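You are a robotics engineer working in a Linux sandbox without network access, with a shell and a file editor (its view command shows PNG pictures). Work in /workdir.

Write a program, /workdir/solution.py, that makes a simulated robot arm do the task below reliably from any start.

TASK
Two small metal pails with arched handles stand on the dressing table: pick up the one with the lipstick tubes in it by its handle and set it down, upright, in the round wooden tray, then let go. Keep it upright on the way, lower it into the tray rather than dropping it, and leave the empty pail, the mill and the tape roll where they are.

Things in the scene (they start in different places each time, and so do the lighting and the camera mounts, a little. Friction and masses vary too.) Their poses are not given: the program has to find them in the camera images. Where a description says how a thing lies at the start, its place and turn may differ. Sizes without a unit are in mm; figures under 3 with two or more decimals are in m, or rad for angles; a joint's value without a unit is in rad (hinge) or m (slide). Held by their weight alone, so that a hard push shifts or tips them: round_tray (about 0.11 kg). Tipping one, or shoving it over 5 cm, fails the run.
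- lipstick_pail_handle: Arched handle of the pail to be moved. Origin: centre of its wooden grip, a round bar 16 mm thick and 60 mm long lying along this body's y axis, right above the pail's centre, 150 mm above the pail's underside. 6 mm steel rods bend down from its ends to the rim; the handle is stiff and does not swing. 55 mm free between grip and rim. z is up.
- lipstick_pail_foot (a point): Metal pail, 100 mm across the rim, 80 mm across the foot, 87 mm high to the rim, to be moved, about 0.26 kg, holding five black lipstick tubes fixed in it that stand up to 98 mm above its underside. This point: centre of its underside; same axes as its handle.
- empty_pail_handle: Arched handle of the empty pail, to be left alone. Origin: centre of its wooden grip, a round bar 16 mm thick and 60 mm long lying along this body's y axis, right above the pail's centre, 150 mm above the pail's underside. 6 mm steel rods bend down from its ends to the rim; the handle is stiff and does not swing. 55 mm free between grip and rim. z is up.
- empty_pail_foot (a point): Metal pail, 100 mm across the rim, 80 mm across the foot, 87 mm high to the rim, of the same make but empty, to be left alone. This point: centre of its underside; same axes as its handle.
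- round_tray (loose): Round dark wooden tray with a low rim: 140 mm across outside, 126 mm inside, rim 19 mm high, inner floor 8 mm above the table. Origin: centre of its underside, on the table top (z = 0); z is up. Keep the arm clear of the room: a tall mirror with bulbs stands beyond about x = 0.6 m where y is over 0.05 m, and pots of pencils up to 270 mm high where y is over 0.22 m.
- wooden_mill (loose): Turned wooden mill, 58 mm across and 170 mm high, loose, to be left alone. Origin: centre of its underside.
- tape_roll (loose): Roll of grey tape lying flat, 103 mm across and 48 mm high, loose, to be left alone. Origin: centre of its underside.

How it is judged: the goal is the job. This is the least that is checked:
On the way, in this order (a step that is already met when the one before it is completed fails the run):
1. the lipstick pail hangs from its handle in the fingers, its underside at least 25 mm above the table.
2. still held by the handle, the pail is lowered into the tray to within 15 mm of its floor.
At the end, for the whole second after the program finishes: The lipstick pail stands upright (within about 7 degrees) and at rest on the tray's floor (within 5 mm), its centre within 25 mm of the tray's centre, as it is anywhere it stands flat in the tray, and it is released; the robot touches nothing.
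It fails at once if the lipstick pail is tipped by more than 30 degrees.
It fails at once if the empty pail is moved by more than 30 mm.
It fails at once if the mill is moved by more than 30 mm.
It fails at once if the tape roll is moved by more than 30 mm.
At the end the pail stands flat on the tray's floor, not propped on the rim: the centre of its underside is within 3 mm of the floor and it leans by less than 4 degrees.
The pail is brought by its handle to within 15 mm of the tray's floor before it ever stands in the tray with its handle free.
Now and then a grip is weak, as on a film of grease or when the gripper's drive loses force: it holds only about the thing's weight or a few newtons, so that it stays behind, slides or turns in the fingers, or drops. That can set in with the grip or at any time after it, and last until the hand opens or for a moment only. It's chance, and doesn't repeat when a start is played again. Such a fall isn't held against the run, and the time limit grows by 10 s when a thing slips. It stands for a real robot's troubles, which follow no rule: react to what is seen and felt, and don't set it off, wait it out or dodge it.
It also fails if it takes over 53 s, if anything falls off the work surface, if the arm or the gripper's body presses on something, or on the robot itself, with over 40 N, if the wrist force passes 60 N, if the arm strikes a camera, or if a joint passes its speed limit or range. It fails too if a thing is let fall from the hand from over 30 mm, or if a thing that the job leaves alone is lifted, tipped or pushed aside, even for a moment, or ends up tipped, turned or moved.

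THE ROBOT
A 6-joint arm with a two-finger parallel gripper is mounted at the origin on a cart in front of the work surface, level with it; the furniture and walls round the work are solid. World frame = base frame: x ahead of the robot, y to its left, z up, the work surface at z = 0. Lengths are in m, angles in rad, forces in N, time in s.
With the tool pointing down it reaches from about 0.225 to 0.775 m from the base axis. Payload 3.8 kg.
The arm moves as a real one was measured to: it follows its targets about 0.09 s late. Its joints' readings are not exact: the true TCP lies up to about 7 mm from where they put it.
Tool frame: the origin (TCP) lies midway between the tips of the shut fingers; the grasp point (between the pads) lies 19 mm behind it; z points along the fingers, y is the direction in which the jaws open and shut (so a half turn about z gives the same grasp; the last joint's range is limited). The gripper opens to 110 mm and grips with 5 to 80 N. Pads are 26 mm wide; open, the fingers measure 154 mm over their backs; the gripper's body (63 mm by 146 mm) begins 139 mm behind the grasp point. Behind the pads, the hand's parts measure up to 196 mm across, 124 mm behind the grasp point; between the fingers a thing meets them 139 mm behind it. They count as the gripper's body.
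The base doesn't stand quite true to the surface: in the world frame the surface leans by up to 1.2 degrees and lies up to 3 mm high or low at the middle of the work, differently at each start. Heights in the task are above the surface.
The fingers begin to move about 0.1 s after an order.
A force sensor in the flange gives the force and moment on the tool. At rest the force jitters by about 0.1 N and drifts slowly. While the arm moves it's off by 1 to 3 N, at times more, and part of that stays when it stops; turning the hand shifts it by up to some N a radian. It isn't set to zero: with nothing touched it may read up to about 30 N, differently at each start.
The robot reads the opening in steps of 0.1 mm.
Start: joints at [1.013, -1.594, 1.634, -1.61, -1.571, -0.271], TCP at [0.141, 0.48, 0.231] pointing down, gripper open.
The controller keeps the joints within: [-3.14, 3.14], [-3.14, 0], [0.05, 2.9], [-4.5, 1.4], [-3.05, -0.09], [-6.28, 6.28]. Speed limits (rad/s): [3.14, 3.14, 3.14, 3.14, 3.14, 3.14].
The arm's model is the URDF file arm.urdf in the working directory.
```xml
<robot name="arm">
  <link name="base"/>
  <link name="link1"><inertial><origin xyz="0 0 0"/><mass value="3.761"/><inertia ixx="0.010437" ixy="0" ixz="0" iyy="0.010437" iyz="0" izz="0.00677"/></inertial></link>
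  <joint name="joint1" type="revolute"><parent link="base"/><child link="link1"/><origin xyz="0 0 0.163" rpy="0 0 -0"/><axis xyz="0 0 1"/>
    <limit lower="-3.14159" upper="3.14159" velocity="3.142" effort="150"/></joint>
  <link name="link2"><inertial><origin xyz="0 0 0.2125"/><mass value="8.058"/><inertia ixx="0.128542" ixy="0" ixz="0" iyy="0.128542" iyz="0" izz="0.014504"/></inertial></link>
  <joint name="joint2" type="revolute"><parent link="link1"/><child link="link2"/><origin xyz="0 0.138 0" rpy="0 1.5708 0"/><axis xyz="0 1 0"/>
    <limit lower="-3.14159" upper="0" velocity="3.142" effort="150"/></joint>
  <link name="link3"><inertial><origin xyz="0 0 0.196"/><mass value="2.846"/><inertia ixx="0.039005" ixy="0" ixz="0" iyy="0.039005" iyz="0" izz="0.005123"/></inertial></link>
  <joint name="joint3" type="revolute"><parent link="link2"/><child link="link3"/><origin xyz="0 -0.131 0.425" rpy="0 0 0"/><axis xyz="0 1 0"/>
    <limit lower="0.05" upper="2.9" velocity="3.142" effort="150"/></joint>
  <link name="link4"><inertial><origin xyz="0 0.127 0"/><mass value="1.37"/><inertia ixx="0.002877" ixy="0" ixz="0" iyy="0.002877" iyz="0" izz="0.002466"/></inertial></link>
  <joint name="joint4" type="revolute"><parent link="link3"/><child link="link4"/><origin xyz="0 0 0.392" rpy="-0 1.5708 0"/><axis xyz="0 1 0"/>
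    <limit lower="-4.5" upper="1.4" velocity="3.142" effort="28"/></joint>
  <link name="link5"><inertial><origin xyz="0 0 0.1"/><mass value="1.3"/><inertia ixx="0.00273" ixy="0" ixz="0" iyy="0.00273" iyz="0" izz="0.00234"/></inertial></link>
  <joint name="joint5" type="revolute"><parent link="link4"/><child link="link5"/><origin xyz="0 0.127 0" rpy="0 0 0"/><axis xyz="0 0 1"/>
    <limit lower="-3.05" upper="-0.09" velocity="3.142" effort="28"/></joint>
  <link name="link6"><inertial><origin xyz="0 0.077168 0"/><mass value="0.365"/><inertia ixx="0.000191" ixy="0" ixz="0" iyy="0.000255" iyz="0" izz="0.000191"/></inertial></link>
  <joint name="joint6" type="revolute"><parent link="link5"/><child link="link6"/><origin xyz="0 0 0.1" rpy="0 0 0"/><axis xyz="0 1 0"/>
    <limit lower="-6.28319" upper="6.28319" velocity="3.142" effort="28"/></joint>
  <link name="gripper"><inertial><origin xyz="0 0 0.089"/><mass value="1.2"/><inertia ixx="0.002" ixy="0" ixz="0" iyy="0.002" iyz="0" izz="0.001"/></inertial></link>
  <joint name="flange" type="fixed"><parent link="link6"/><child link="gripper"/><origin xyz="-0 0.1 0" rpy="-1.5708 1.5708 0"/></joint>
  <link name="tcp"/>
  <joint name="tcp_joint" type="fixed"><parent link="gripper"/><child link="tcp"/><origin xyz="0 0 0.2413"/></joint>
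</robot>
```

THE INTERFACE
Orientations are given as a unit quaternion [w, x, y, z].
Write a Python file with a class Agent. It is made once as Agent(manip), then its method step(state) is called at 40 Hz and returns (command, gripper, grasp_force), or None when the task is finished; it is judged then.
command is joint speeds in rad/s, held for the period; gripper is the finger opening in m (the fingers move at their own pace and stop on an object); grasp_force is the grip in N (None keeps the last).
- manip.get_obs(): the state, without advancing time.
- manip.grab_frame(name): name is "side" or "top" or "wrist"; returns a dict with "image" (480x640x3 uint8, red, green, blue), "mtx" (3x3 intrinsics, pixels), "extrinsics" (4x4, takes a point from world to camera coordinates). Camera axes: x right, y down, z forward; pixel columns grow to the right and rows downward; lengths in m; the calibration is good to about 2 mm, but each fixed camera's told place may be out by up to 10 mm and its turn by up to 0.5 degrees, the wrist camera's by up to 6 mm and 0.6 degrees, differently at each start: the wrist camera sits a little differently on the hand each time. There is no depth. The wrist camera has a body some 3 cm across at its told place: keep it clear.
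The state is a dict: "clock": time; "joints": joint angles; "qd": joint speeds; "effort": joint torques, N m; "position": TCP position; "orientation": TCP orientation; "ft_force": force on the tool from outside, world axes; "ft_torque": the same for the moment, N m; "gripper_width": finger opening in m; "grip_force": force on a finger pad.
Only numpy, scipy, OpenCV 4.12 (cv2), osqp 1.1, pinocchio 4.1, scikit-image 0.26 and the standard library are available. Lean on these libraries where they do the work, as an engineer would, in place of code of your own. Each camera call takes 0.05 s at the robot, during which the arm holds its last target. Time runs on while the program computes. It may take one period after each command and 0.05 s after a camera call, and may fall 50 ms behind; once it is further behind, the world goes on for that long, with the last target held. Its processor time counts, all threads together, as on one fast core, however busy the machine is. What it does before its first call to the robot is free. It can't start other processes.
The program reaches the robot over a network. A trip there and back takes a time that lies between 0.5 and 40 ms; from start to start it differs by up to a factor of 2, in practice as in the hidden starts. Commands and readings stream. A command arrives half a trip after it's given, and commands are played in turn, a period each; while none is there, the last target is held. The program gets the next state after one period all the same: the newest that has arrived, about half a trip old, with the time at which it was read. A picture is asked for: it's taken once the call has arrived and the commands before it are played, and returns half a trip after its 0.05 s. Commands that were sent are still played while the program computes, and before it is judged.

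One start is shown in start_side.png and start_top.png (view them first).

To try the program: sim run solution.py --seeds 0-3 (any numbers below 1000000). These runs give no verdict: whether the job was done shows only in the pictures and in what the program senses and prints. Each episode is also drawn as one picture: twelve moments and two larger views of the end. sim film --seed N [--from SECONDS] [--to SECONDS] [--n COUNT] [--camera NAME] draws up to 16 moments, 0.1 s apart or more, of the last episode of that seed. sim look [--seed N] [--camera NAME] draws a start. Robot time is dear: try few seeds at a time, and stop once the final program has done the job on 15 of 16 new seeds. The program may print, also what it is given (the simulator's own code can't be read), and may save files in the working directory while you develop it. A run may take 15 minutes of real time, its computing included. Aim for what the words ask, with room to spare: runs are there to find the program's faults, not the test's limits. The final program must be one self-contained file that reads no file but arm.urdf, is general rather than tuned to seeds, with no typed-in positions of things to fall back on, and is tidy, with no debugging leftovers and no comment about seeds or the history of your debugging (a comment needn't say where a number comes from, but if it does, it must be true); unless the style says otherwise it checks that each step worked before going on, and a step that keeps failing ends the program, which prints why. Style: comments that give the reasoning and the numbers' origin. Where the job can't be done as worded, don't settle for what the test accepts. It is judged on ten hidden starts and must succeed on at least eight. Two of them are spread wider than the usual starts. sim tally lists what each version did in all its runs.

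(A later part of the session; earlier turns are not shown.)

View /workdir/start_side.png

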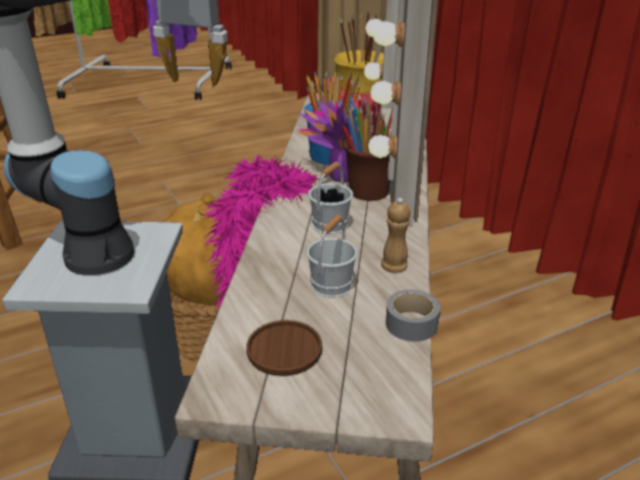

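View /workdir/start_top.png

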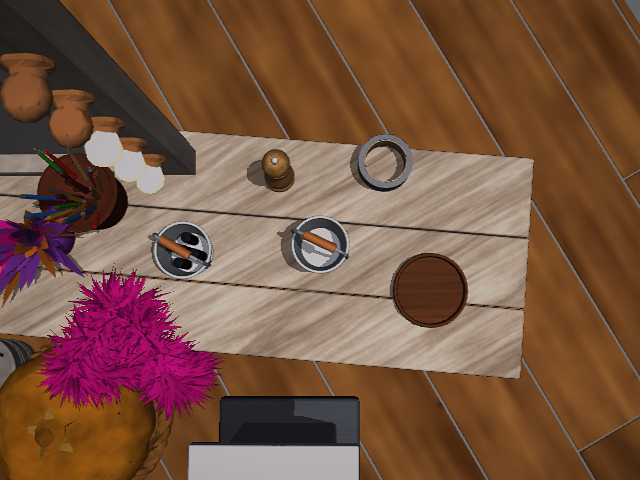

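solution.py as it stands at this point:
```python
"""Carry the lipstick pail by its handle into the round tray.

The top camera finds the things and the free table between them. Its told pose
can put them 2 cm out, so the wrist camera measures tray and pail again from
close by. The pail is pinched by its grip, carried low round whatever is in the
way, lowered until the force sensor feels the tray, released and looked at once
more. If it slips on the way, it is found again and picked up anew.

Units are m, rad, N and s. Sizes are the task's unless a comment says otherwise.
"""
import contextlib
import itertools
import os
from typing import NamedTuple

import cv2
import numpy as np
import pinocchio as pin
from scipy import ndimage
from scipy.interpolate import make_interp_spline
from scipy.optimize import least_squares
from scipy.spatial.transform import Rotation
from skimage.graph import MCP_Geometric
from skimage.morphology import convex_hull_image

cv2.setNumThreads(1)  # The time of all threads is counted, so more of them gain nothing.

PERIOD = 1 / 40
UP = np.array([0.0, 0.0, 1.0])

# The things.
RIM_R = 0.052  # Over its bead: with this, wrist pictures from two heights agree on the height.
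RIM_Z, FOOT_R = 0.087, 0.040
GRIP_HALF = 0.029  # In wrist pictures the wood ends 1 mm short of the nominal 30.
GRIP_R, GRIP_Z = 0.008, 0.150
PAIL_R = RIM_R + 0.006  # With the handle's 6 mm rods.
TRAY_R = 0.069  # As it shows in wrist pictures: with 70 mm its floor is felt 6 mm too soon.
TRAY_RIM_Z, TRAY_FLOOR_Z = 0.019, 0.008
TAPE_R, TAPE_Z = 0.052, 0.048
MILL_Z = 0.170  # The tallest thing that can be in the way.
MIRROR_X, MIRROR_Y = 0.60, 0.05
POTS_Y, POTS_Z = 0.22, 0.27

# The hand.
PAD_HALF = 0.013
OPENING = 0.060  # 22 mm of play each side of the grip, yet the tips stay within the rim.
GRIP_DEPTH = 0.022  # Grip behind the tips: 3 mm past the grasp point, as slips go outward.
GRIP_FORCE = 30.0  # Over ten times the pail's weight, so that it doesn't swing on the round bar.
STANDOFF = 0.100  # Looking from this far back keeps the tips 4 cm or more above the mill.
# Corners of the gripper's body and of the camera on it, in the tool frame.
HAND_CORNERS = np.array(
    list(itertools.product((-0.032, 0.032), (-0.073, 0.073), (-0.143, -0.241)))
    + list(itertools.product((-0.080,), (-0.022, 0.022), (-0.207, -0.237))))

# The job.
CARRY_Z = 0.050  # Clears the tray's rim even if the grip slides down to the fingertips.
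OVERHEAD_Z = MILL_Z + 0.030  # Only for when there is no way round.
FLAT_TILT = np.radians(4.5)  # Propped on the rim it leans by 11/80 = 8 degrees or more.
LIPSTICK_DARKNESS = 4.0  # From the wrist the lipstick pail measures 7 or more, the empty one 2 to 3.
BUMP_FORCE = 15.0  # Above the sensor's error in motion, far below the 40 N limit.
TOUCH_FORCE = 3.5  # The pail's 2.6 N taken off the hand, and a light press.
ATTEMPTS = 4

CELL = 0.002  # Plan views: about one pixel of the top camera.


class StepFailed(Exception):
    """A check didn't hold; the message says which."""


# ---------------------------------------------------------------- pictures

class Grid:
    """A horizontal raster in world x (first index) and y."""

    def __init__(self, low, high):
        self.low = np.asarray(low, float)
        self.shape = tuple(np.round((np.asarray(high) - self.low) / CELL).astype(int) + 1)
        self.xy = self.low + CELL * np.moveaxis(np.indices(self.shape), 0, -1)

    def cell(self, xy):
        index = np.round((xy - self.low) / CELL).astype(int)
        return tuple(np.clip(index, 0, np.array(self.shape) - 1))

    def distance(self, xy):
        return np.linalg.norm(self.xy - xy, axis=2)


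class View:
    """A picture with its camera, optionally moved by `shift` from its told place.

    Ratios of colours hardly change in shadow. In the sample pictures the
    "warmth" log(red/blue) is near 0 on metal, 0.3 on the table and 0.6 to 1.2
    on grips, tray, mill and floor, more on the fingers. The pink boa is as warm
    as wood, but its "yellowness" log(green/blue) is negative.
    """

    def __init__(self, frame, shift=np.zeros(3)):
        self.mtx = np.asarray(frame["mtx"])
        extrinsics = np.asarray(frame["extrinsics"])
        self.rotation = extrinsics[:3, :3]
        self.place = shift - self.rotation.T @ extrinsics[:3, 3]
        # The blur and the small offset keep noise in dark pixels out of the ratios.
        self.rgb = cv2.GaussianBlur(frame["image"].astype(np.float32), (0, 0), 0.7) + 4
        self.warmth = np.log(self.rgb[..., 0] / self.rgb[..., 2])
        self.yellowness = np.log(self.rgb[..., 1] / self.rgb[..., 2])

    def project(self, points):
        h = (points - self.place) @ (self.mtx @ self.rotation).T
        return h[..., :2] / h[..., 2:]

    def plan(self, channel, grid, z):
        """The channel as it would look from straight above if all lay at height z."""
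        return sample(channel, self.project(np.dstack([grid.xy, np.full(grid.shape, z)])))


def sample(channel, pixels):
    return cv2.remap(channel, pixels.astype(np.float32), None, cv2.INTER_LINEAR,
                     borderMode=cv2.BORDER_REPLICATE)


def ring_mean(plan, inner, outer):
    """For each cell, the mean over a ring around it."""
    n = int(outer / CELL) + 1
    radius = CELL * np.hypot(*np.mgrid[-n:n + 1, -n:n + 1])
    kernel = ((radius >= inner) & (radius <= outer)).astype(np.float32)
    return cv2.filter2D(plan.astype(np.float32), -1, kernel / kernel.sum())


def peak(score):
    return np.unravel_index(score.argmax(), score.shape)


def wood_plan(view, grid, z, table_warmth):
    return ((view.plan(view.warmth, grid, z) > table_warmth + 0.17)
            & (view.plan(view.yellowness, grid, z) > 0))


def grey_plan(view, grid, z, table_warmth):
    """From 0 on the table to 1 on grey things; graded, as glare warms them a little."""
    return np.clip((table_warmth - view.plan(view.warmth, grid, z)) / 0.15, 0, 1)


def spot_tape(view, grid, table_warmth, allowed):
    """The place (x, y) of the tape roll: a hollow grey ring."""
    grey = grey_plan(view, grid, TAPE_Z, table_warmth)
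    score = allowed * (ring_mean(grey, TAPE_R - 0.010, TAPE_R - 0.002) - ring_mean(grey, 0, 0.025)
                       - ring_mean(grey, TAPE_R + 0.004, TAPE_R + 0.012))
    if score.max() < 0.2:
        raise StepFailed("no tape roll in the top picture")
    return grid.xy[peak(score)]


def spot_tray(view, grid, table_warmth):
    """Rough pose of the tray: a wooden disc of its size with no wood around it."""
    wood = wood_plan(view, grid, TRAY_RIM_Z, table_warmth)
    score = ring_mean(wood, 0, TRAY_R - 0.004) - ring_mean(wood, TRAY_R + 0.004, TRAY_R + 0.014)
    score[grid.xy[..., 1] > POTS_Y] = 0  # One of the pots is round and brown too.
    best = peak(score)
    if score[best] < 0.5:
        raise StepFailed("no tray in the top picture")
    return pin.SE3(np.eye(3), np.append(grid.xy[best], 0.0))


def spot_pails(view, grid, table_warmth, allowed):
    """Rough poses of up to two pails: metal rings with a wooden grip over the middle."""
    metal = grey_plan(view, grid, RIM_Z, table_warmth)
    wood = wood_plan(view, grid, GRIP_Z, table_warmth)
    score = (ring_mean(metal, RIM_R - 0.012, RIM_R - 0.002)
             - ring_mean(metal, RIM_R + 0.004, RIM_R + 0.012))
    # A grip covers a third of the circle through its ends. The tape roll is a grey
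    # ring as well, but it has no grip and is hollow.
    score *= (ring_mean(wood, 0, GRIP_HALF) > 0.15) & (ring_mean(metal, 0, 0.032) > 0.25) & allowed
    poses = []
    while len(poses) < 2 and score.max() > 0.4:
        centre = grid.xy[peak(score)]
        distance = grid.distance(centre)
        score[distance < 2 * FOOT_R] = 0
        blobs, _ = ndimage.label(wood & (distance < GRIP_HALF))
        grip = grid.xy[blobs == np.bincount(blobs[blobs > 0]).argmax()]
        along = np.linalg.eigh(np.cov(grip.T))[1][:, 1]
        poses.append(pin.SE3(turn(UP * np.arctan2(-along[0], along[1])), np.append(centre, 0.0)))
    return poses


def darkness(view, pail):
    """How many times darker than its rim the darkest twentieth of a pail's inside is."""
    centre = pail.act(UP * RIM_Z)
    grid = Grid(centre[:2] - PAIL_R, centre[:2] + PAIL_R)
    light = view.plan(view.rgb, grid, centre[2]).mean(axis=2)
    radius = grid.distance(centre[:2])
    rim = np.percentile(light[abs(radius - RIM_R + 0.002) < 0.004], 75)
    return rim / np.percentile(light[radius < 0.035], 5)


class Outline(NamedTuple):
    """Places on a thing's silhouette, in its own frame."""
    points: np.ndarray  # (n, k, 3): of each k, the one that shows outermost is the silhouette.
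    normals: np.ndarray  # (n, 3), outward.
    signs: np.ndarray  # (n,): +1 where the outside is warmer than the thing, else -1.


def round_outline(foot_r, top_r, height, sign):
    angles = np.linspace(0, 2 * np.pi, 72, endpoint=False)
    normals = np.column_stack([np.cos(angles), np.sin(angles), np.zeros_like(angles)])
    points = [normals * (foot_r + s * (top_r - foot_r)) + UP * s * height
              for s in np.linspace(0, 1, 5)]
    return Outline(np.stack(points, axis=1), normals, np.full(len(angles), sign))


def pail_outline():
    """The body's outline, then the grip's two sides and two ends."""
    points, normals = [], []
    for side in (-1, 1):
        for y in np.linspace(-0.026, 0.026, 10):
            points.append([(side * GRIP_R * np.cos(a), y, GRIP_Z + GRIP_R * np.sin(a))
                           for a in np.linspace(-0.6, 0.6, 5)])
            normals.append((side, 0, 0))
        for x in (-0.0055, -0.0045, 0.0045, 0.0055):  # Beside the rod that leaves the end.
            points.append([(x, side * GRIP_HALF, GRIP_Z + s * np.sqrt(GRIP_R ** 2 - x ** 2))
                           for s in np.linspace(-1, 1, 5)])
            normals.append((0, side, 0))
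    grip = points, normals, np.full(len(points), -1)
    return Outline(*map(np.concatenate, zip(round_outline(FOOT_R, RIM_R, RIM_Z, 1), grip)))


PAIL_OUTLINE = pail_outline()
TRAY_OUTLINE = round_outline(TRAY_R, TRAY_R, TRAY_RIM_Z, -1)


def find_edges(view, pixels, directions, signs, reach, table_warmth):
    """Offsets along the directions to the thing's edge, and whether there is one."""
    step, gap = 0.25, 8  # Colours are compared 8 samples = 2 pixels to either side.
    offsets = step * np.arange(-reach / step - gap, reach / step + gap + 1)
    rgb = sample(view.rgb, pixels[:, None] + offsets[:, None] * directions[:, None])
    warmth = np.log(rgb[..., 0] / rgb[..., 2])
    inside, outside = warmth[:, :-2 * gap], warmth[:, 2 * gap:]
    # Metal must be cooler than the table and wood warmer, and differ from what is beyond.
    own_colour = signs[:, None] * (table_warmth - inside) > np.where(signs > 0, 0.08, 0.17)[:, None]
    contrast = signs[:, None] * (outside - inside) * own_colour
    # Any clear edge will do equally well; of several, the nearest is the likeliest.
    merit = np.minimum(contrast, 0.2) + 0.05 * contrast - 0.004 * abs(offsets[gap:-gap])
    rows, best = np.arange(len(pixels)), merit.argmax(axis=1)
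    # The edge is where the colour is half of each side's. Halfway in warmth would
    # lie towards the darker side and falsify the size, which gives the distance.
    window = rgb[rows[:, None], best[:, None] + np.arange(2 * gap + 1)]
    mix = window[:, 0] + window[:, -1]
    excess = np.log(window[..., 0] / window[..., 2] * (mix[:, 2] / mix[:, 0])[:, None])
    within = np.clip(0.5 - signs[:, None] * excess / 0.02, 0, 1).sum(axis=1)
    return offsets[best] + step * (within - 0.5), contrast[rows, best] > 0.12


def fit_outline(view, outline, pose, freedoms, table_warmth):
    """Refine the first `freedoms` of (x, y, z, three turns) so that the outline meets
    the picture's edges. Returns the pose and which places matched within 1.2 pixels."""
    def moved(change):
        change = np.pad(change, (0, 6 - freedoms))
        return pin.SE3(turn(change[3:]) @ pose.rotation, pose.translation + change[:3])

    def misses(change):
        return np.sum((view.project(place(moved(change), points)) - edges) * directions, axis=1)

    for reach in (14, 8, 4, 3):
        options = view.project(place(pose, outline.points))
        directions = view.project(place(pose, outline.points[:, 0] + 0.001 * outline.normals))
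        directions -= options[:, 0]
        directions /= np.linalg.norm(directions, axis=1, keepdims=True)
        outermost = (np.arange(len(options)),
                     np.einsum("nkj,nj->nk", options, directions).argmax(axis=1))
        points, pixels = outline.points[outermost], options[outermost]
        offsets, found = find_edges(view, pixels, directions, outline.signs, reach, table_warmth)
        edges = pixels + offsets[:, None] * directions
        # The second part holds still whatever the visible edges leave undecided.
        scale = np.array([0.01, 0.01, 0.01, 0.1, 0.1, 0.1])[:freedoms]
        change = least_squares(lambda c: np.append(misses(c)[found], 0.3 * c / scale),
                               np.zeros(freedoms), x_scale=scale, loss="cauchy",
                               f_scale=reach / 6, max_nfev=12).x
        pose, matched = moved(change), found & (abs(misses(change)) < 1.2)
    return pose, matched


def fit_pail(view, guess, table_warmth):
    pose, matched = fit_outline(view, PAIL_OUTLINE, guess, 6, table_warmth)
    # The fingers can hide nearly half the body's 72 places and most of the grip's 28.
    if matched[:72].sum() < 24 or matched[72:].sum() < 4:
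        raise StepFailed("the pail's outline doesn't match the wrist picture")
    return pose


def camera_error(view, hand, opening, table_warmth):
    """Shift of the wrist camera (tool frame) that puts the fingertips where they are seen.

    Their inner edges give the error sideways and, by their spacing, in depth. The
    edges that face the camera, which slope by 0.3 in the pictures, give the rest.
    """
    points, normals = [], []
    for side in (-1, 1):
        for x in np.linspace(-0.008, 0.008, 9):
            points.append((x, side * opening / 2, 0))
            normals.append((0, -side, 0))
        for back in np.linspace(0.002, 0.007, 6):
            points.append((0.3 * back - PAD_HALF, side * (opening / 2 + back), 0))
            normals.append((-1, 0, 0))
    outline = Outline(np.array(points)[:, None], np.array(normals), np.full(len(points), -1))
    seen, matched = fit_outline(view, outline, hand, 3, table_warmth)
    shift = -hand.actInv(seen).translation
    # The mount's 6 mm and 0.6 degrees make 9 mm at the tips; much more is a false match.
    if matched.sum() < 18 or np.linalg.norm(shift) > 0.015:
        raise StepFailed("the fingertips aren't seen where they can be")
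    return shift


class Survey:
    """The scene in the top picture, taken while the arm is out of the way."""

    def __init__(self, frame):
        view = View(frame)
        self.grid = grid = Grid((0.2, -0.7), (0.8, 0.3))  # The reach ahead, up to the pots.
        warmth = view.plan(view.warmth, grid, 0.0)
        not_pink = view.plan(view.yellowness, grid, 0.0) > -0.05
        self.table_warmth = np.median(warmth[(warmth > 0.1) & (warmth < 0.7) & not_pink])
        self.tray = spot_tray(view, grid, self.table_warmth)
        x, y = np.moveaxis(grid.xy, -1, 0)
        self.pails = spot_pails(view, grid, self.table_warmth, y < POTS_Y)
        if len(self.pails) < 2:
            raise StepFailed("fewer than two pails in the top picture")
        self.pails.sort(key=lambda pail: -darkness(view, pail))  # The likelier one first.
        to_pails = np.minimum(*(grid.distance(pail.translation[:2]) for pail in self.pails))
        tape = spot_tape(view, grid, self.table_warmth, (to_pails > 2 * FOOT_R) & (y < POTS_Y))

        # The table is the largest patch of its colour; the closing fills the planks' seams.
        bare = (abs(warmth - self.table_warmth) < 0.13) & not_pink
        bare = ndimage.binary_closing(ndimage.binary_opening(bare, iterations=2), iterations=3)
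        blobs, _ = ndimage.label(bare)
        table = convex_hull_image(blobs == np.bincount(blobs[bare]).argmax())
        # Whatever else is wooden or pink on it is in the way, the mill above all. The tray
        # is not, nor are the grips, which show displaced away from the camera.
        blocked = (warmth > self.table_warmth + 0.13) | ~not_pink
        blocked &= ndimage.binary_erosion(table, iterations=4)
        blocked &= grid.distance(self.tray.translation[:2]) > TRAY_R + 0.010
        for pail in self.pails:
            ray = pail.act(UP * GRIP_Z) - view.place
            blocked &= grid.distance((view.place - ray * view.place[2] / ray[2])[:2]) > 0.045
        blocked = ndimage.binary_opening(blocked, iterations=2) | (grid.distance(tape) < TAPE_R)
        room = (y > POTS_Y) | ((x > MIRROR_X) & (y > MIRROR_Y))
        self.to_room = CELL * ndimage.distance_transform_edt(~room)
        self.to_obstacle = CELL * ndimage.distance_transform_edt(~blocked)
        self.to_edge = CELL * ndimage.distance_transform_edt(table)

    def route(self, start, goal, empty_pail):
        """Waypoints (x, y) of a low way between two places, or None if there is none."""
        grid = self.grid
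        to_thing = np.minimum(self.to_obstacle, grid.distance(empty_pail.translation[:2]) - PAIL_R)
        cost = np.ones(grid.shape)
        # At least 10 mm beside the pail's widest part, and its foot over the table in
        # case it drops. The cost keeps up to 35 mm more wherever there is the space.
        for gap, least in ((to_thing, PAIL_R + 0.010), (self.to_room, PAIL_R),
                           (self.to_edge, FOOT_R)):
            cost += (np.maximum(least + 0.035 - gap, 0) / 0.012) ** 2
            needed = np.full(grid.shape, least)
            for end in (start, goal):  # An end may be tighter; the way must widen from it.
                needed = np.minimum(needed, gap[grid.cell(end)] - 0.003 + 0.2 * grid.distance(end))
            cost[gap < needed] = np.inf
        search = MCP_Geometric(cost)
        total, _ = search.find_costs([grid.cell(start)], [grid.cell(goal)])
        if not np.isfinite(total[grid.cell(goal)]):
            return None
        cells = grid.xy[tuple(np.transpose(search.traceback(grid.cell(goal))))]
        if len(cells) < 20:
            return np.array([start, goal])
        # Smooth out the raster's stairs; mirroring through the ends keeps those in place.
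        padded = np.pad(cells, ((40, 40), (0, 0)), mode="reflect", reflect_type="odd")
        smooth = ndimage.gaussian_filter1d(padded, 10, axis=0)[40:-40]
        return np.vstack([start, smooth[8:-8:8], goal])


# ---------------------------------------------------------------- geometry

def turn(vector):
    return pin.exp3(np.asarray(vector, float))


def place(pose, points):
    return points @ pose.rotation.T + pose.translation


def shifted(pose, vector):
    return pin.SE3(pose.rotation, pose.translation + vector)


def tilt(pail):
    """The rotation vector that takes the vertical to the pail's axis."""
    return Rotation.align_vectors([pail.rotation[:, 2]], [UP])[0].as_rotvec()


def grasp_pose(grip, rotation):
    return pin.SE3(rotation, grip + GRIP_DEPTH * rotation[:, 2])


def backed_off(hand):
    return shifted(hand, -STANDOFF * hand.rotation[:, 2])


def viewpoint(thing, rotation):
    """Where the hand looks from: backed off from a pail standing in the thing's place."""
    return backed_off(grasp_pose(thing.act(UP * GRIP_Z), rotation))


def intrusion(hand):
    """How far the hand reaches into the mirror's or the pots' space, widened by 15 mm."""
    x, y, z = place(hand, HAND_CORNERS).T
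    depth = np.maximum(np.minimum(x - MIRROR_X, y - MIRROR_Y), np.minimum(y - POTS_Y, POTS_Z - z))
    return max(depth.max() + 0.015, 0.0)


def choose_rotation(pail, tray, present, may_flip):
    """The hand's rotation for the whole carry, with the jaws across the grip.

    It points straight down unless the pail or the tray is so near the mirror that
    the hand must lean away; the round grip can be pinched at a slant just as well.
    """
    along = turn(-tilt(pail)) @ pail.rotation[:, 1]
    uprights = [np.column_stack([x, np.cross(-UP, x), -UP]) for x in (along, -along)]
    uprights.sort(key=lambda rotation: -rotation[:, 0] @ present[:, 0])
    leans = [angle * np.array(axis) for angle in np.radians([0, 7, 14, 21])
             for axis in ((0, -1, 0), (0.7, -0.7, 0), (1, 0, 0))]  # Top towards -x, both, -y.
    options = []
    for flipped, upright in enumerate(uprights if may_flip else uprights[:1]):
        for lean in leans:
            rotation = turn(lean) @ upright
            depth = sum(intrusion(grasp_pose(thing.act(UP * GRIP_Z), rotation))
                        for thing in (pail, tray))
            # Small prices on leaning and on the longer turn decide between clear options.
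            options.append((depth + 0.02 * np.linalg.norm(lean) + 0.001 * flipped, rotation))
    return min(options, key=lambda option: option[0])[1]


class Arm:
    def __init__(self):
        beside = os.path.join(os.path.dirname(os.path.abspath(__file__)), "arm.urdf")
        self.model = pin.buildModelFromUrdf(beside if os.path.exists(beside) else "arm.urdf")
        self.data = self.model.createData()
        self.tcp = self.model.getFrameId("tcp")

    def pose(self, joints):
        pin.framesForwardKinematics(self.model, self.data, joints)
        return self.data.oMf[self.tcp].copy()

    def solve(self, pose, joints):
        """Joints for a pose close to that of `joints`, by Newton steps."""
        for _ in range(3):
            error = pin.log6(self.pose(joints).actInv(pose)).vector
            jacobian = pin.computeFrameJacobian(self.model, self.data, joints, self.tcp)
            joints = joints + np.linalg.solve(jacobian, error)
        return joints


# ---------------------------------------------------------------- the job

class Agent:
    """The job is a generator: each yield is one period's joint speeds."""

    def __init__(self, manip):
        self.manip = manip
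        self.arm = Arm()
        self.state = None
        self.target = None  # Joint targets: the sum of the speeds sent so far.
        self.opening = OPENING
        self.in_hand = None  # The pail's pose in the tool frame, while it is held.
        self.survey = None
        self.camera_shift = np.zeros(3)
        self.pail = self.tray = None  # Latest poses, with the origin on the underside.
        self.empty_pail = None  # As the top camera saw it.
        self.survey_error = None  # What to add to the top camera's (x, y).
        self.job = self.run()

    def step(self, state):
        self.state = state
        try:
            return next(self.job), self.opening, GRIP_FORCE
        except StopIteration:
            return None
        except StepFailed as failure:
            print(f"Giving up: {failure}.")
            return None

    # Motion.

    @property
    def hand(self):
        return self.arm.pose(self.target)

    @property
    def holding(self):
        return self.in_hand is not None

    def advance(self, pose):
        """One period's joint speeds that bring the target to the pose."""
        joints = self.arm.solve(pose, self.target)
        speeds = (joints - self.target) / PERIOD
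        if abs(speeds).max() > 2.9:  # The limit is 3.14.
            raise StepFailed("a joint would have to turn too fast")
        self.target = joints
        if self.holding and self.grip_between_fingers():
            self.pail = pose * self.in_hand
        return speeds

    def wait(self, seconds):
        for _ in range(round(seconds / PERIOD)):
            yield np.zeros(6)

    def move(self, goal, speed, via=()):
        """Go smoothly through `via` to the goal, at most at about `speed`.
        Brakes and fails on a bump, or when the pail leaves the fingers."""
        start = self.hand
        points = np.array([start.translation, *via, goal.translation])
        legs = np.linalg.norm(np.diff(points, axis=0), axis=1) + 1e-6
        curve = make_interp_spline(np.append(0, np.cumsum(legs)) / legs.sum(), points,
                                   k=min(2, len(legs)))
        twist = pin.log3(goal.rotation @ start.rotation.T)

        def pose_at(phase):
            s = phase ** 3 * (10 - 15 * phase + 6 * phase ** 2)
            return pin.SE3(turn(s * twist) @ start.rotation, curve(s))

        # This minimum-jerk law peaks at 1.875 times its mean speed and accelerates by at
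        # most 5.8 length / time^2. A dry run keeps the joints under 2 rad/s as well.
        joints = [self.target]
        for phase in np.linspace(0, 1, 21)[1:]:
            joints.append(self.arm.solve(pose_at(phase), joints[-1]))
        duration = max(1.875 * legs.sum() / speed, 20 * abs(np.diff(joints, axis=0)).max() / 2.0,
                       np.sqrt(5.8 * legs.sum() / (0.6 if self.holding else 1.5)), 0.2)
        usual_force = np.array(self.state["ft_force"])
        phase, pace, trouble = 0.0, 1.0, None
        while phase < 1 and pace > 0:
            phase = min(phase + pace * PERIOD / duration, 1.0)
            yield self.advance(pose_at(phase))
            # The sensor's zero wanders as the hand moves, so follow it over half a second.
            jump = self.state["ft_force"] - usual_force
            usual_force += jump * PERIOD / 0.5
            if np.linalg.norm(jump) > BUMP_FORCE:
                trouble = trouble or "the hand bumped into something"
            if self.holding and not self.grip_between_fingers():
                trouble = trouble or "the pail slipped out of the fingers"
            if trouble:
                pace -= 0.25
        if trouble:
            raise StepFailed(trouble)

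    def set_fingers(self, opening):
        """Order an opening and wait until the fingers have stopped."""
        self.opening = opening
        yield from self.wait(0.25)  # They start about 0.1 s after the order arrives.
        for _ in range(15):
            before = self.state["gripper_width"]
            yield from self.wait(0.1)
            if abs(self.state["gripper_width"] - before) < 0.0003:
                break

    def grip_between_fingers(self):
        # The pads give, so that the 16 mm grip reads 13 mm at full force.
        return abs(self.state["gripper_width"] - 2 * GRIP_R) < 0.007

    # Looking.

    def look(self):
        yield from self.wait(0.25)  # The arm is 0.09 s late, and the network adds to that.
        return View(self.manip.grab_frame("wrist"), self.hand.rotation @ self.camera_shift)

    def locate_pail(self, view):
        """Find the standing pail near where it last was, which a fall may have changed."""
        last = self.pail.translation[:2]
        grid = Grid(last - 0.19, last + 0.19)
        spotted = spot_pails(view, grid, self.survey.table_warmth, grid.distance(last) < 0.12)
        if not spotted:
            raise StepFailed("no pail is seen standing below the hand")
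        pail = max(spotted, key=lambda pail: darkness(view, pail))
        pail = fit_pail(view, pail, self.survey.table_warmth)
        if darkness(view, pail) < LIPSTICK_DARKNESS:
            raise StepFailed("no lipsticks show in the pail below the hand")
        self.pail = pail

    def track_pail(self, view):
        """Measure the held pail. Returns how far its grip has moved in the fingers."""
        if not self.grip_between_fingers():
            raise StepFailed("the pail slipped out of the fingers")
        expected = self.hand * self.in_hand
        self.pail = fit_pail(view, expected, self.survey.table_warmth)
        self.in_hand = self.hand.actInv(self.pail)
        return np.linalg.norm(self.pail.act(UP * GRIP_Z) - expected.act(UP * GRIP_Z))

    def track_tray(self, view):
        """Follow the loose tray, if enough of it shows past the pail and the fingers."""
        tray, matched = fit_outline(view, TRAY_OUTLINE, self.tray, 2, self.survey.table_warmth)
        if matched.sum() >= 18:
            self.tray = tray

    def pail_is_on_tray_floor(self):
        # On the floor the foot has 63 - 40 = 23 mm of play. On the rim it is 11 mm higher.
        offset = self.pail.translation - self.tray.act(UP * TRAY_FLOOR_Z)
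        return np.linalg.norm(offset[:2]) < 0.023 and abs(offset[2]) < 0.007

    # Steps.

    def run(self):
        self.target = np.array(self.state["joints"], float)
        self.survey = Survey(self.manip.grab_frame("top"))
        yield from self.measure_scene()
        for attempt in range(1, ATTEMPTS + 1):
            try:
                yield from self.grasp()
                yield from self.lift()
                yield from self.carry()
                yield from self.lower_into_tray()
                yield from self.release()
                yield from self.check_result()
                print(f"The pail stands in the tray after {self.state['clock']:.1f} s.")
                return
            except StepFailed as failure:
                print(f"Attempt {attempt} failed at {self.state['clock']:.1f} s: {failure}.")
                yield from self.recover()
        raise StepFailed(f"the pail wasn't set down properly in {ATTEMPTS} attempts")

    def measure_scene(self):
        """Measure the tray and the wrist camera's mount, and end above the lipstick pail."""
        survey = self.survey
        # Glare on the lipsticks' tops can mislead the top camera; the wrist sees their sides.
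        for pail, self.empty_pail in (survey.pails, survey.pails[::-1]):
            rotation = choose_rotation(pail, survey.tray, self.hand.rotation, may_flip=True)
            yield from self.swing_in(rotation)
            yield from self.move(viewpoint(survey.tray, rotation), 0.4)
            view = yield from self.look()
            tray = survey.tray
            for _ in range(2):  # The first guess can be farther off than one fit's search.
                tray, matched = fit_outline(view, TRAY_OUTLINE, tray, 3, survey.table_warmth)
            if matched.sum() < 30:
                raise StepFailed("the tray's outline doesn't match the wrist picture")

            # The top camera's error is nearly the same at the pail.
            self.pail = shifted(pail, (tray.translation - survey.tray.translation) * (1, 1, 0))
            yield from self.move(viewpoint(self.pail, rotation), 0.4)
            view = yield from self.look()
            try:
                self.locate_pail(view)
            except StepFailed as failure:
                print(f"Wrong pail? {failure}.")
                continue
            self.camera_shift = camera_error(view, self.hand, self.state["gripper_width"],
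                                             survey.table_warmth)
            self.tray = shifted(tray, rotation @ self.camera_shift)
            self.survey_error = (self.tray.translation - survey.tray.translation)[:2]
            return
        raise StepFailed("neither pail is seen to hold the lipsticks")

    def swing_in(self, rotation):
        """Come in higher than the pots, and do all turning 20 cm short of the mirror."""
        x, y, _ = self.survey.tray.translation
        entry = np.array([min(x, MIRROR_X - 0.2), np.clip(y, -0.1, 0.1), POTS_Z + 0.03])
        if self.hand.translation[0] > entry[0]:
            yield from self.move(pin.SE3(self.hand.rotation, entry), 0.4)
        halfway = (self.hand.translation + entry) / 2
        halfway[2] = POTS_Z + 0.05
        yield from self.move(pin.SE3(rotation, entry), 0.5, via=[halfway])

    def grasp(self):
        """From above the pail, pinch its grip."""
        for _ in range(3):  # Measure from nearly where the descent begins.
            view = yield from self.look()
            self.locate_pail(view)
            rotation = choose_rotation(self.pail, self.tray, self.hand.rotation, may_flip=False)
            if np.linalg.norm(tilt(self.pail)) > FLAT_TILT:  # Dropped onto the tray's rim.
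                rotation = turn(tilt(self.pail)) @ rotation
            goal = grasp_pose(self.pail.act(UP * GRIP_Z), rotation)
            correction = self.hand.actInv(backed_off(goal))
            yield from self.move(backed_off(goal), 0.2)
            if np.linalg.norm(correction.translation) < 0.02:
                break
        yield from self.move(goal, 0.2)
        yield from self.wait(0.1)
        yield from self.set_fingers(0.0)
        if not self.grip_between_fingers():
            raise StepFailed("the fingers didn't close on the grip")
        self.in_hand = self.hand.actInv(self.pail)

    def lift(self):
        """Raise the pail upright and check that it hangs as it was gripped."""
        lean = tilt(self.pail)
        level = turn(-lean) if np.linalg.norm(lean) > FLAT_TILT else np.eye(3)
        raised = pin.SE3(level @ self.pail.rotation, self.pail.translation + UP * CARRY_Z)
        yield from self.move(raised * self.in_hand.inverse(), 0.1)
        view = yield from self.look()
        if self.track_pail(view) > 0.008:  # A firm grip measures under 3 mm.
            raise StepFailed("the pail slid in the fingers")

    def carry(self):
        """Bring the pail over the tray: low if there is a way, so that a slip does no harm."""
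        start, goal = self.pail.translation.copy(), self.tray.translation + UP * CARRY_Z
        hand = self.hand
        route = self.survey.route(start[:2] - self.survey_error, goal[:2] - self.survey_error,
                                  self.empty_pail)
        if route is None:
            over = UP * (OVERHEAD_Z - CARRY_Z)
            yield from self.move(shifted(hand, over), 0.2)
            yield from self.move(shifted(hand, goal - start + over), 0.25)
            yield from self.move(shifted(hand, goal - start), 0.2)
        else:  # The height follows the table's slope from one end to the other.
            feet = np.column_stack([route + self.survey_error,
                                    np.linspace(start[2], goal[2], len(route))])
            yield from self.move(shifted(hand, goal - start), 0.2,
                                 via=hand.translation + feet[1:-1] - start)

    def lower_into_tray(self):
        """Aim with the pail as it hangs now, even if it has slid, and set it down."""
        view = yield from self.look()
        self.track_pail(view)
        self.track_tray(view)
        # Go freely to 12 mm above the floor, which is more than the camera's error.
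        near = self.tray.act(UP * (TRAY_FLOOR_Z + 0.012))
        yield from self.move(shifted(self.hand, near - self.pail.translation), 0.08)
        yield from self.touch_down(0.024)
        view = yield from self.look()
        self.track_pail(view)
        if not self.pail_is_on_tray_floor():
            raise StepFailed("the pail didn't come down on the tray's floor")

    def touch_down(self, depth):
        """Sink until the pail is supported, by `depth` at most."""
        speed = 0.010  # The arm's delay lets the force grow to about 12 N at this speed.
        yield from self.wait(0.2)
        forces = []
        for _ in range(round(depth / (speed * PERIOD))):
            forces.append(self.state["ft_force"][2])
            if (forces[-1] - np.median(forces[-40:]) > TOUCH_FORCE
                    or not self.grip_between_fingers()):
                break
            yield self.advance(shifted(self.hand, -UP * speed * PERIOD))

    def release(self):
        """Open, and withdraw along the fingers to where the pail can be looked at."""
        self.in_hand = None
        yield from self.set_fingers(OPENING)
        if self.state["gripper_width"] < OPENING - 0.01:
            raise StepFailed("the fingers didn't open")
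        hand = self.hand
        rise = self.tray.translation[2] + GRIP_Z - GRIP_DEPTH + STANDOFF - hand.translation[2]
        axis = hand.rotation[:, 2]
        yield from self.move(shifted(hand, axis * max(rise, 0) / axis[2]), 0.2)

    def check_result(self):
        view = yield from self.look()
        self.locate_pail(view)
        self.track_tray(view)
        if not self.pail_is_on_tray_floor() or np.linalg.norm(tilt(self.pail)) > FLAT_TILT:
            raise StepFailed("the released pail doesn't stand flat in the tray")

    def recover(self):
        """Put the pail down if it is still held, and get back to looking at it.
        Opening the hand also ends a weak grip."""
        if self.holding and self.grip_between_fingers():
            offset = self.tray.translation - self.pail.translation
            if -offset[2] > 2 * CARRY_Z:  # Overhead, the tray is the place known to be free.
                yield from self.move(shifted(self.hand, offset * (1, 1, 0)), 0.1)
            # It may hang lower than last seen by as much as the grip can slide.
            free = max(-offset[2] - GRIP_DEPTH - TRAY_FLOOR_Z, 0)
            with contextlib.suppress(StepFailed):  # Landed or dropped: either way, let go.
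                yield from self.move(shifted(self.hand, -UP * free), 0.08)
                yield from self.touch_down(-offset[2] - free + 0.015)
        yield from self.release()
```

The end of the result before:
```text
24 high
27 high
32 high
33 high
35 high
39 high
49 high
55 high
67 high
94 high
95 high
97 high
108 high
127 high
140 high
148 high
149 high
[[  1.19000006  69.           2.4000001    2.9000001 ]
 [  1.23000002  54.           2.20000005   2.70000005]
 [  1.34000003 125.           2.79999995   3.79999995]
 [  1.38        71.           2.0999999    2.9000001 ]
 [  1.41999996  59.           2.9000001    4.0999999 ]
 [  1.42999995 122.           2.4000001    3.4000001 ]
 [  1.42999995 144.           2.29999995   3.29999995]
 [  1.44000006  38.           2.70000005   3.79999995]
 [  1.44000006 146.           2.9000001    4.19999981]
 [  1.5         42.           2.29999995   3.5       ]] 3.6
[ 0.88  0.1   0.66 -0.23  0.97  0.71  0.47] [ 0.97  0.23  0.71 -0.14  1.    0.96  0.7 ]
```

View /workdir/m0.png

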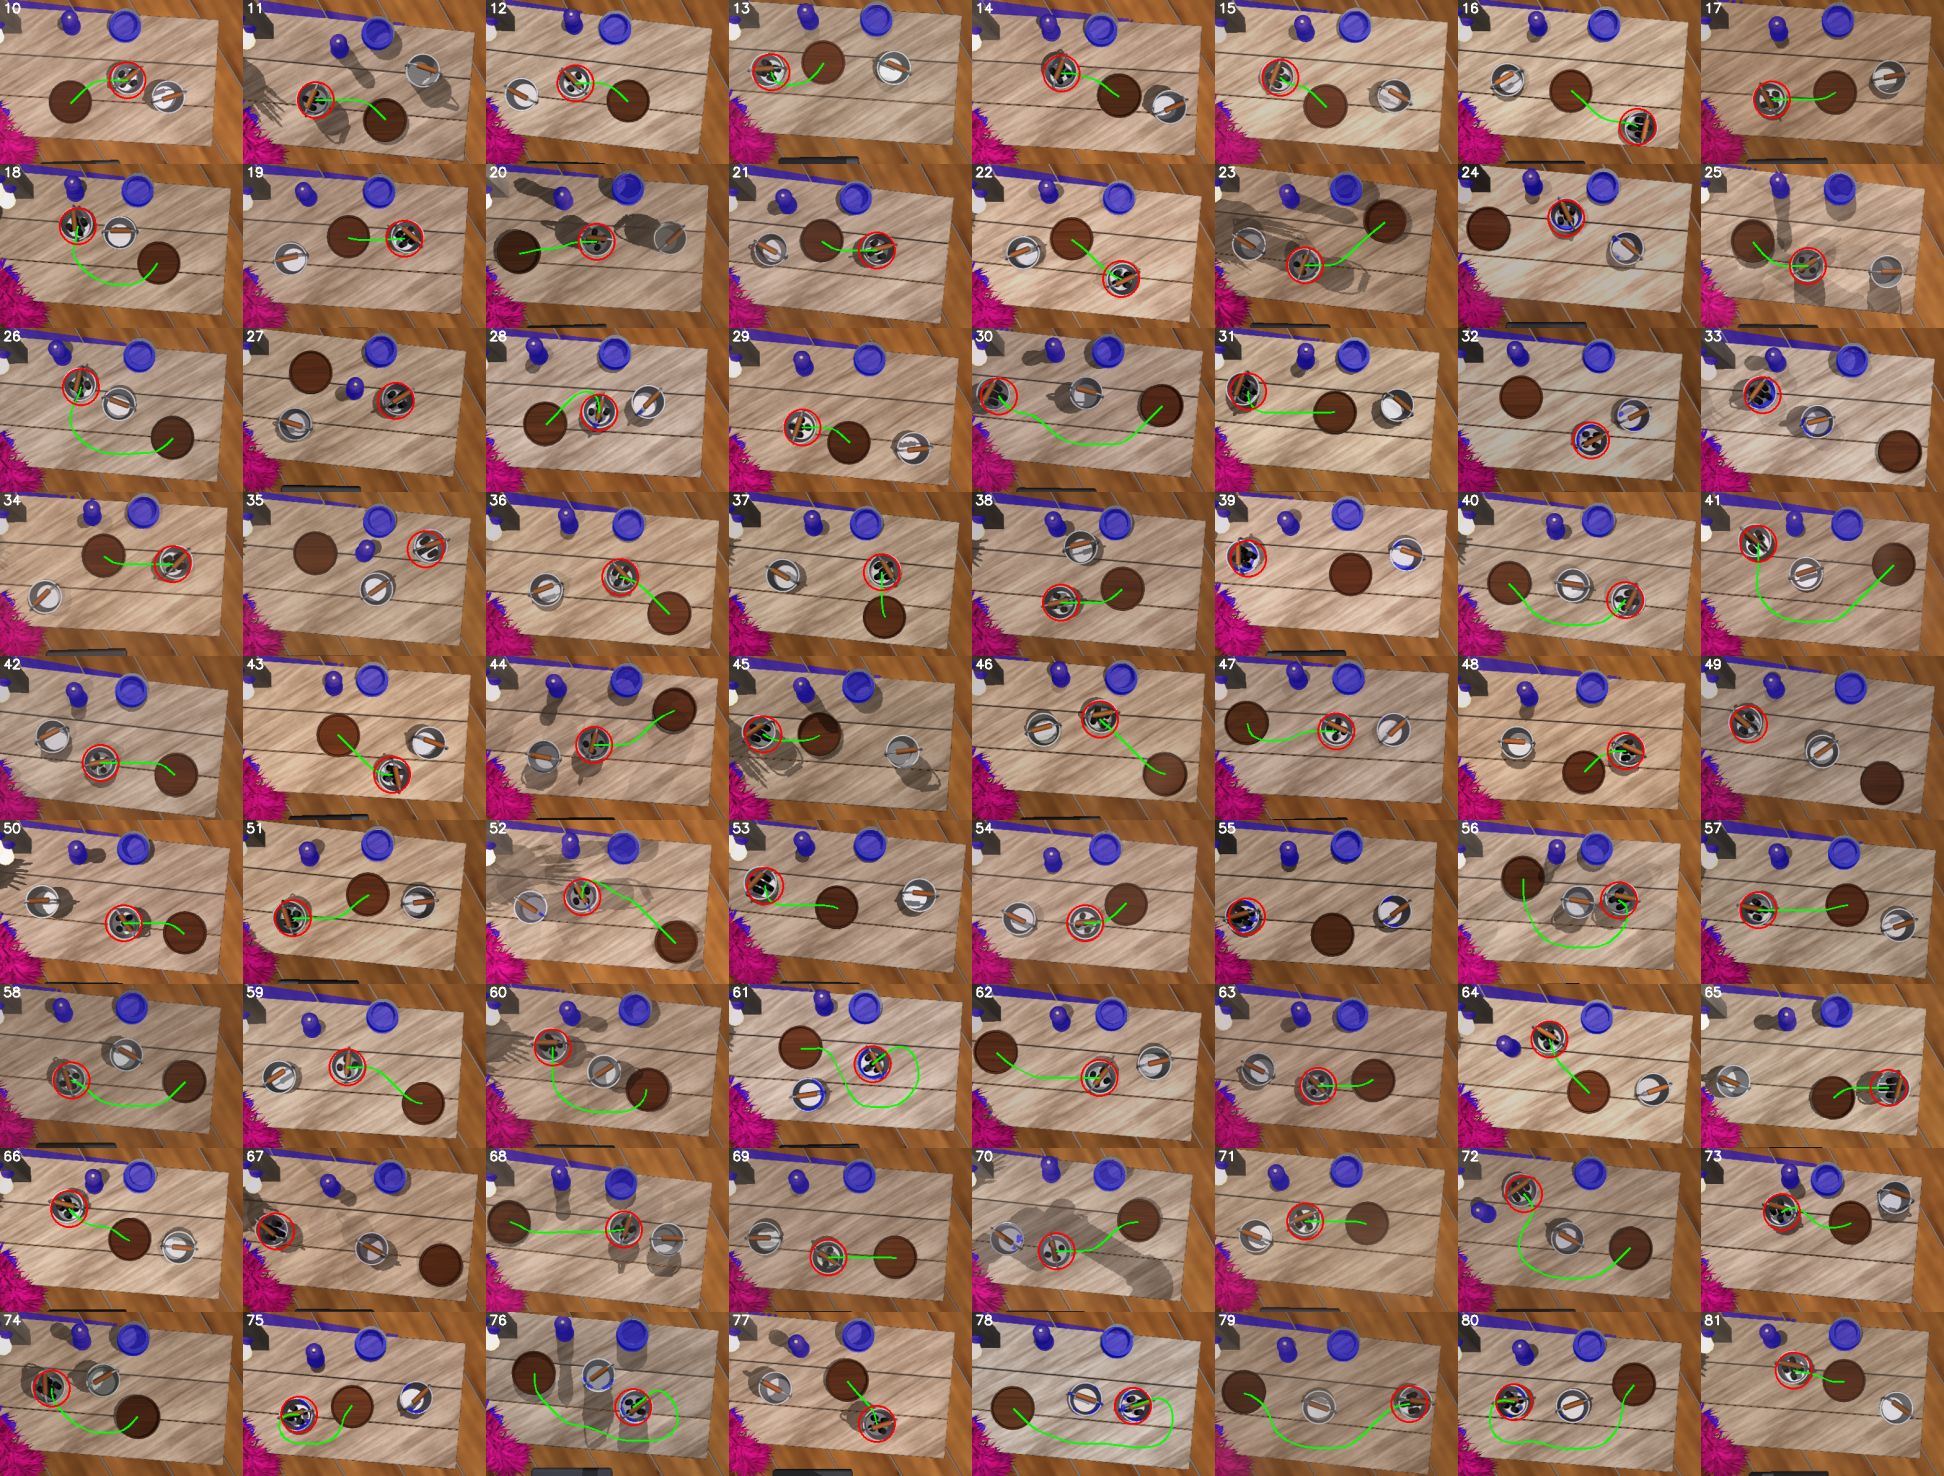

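```bash
cd /workdir; python - <<'E'
s=open('solution.py').read()
def rep(a,b):
    global s
    assert s.count(a)==1,a
    s=s.replace(a,b)
rep('''        self.yellowness = np.log(self.rgb[..., 1] / self.rgb[..., 2])''','''        self.pinkness = np.log(self.rgb[..., 2] / self.rgb[..., 1])''')
rep('''but its "yellowness" log(green/blue) is negative.''','''but nothing else on the table has a "pinkness" log(blue/green) near 0.3.''')
rep("(view.plan(view.yellowness, grid, z) > 0))","(view.plan(view.pinkness, grid, z) < 0.3))")
rep("view.plan(view.yellowness, grid, 0.0) > -0.05","view.plan(view.pinkness, grid, 0.0) < 0.3")
rep("score.max() < 0.2","score.max() < 0.5")
open('solution.py','w').write(s)
E
python t5.py | grep -v '^ \['; cat solution.py dbg_tail.py > dbg.py; sim run dbg.py --seeds 31,69,27,98
```

```text
27 high
35 high
49 high
67 high
95 high
97 high
108 high
127 high
140 high
[[  1.19000006  69.           2.4000001    2.9000001 ]
[ 0.88  0.1   0.66 -0.23  0.97  0.71  0.47] [ 0.97  0.23  0.71 -0.14  1.    0.96  0.7 ]
seed 31: ran (19.47 s, 0.12 s of it while the program computed)
  peaks (forces smoothed over 0.04 s; joint_speed as a share of its limit): {'wrist_N': 9.24, 'joint_speed': 0.63}
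  printed:
    5.4 tray [ 487.1 -147.1   -3.4] d [-12.9  -1.1  -3.4] [0. 0.] 71 0 
    5.4 tray [ 487.1 -147.1   -3.4] d [ 0. -0. -0.] [0. 0.] 71 0 
    7.1 pail [552.  137.   -0.3] d [ 2.9  0.1 -0.3] [0.5 0.5] 61 28 17.0
    7.1 tips [2.1 3.9 2.2] 30
    7.5 pail [553.5 133.4  -3.2] d [ 3.4  0.4 -3.2] [0.6 0.5] 61 28 17.5
    10.4 pail [552.9 132.6  46.4] d [-0.6 -0.8 -0.4] [0.1 0.8] 43 9 13.6
    13.8 pail [ 488.6 -151.2   43.4] d [ 0.1 -0.4 -0.3] [-0.2  0.6] 43 14 12.3
    13.8 tray [ 487.6 -151.9   -6.3] d [-0.9 -1.1  0. ] [0. 0.] 39 0 
    touch after 13.2 mm lean 14
    16.3 pail [ 488.  -148.5    0.8] d [0.3 3.4 0.4] [2.2 0.4] 42 9 11.4
    18.1 pail [ 488.5 -150.     2.2] d [0.5 0.5 2.2] [1.1 0.1] 61 27 18.7
    18.1 tray [ 488.2 -151.5   -6.3] d [0.5 0.3 0. ] [0. 0.] 42 0 
    The pail stands in the tray after 18.1 s.
    /workdir/d/r_1799215176934601337.pkl
seed 69: ran (16.7 s, 0.13 s of it while the program computed)
  peaks (forces smoothed over 0.04 s; joint_speed as a share of its limit): {'wrist_N': 12.71, 'joint_speed': 0.5}
  printed:
    3.9 tray [ 416.4 -300.5   -9.9] d [ 4.4  3.5 -9.9] [0. 0.] 71 0 
    3.9 tray [ 416.4 -300.5   -9.9] d [ 0. -0.  0.] [0. 0.] 71 0 
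    5.3 pail [420.2 -83.8  -7.6] d [ 1.9  0.7 -7.6] [ 1.  -0.5] 63 28 5.0
    5.3 tips [ 4.  -0.4  0.2] 30
    5.6 pail [418.4 -87.4  -7.7] d [ 0.2  0.4 -7.7] [ 1.  -0.4] 63 28 5.0
    8.6 pail [414.9 -85.1  43. ] d [-3.5  2.2  0.7] [2.5 2. ] 38 8 3.8
    10.9 pail [ 414.9 -304.1   39.3] d [ 0.4 -0.1 -0.5] [2.3 1.8] 38 10 3.5
    10.9 tray [ 414.8 -304.   -10.1] d [0.2 0.  0. ] [0. 0.] 33 0 
    touch after 13.7 mm lean 0
    13.6 pail [ 414.5 -303.    -2.4] d [-0.3  1.   1.5] [3.1 2.1] 39 9 3.4
    15.3 pail [ 418.  -305.8   -2.9] d [ 1.5  3.2 -2.9] [ 1.2 -0.5] 64 28 5.2
    15.3 tray [ 414.6 -304.1  -10.1] d [-0.2 -0.1  0. ] [0. 0.] 44 0 
    The pail stands in the tray after 15.3 s.
    /workdir/d/r_1799215175504345984.pkl
seed 27: ran (20.69 s, 0.13 s of it while the program computed)
  peaks (forces smoothed over 0.04 s; joint_speed as a share of its limit): {'wrist_N': 8.46, 'joint_speed': 0.63}
  printed:
    4.4 tray [607.3  13.4  -0.3] d [-2.7  5.4 -0.3] [0. 0.] 62 0 
    4.4 tray [607.3  13.4  -0.4] d [-0.  0. -0.] [0. 0.] 62 0 
    6.1 pail [ 520.3 -262.    -6.6] d [ 3.   2.6 -6.6] [ 1.5 -0.1] 58 28 11.2
    6.1 tips [-0.2  3.  -0.6] 30
    6.4 pail [ 517.6 -263.6   -6.6] d [ 3.3  2.4 -6.6] [ 1.5 -0.1] 58 28 11.1
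    9.4 pail [ 517.3 -263.8   42.9] d [-0.3 -0.2 -0.5] [ 1.6 -0.1] 34 11 4.8
    14.8 pail [605.2  11.3  49.8] d [ 0.5 -0.5  0.2] [ 1.3 -0.6] 36 10 4.9
    14.8 tray [604.8  11.3  -0.4] d [ 0.1 -0.5  0. ] [0. 0.] 19 0 
    touch after 15.0 mm lean 21
    17.5 pail [606.3  11.9   5.4] d [1.5 0.6 0.8] [ 1.6 -1.5] 34 9 5.2
    19.3 pail [604.3  11.5   6.7] d [-1.9 -2.4  6.7] [ 0.9 -0.1] 60 27 12.2
    19.3 tray [604.7  11.7  -0.4] d [-0.1  0.4  0. ] [0. 0.] 37 0 
    The pail stands in the tray after 19.3 s.
    /workdir/d/r_1799215181420481766.pkl
seed 98: ran (12.55 s, 0.14 s of it while the program computed)
  peaks (forces smoothed over 0.04 s; joint_speed as a share of its limit): {'wrist_N': 2.17, 'joint_speed': 0.63}
  printed:
    5.2 tray [ 526.2 -176.4   -5.3] d [-1.8 -2.4 -5.3] [0. 0.] 72 0 
    5.2 tray [ 526.2 -176.4   -5.3] d [-0.  0.  0.] [0. 0.] 72 0 
    Wrong pail? no pail is seen standing below the hand.
    10.0 tray [ 530.2 -175.8   -2. ] d [ 2.2 -1.8 -2. ] [0. 0.] 70 0 
    10.0 tray [ 530.2 -175.8   -2.1] d [ 0. -0. -0.] [0. 0.] 70 0 
    11.2 pail [ 418.2 -327.5   -4.9] d [-2.   0.3 -4.9] [0.1 0.2] 58 28 3.4
    Wrong pail? no lipsticks show in the pail below the hand.
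    Giving up: neither pail is seen to hold the lipsticks.
    /workdir/d/r_1799215166700449017.pkl
seed 27 drawn, picture: /workdir/pics/film_11_27.png
seed 31 drawn, picture: /workdir/pics/film_11_31.png
seed 69 drawn, picture: /workdir/pics/film_11_69.png
seed 98 drawn, picture: /workdir/pics/film_11_98.png
4 run
```

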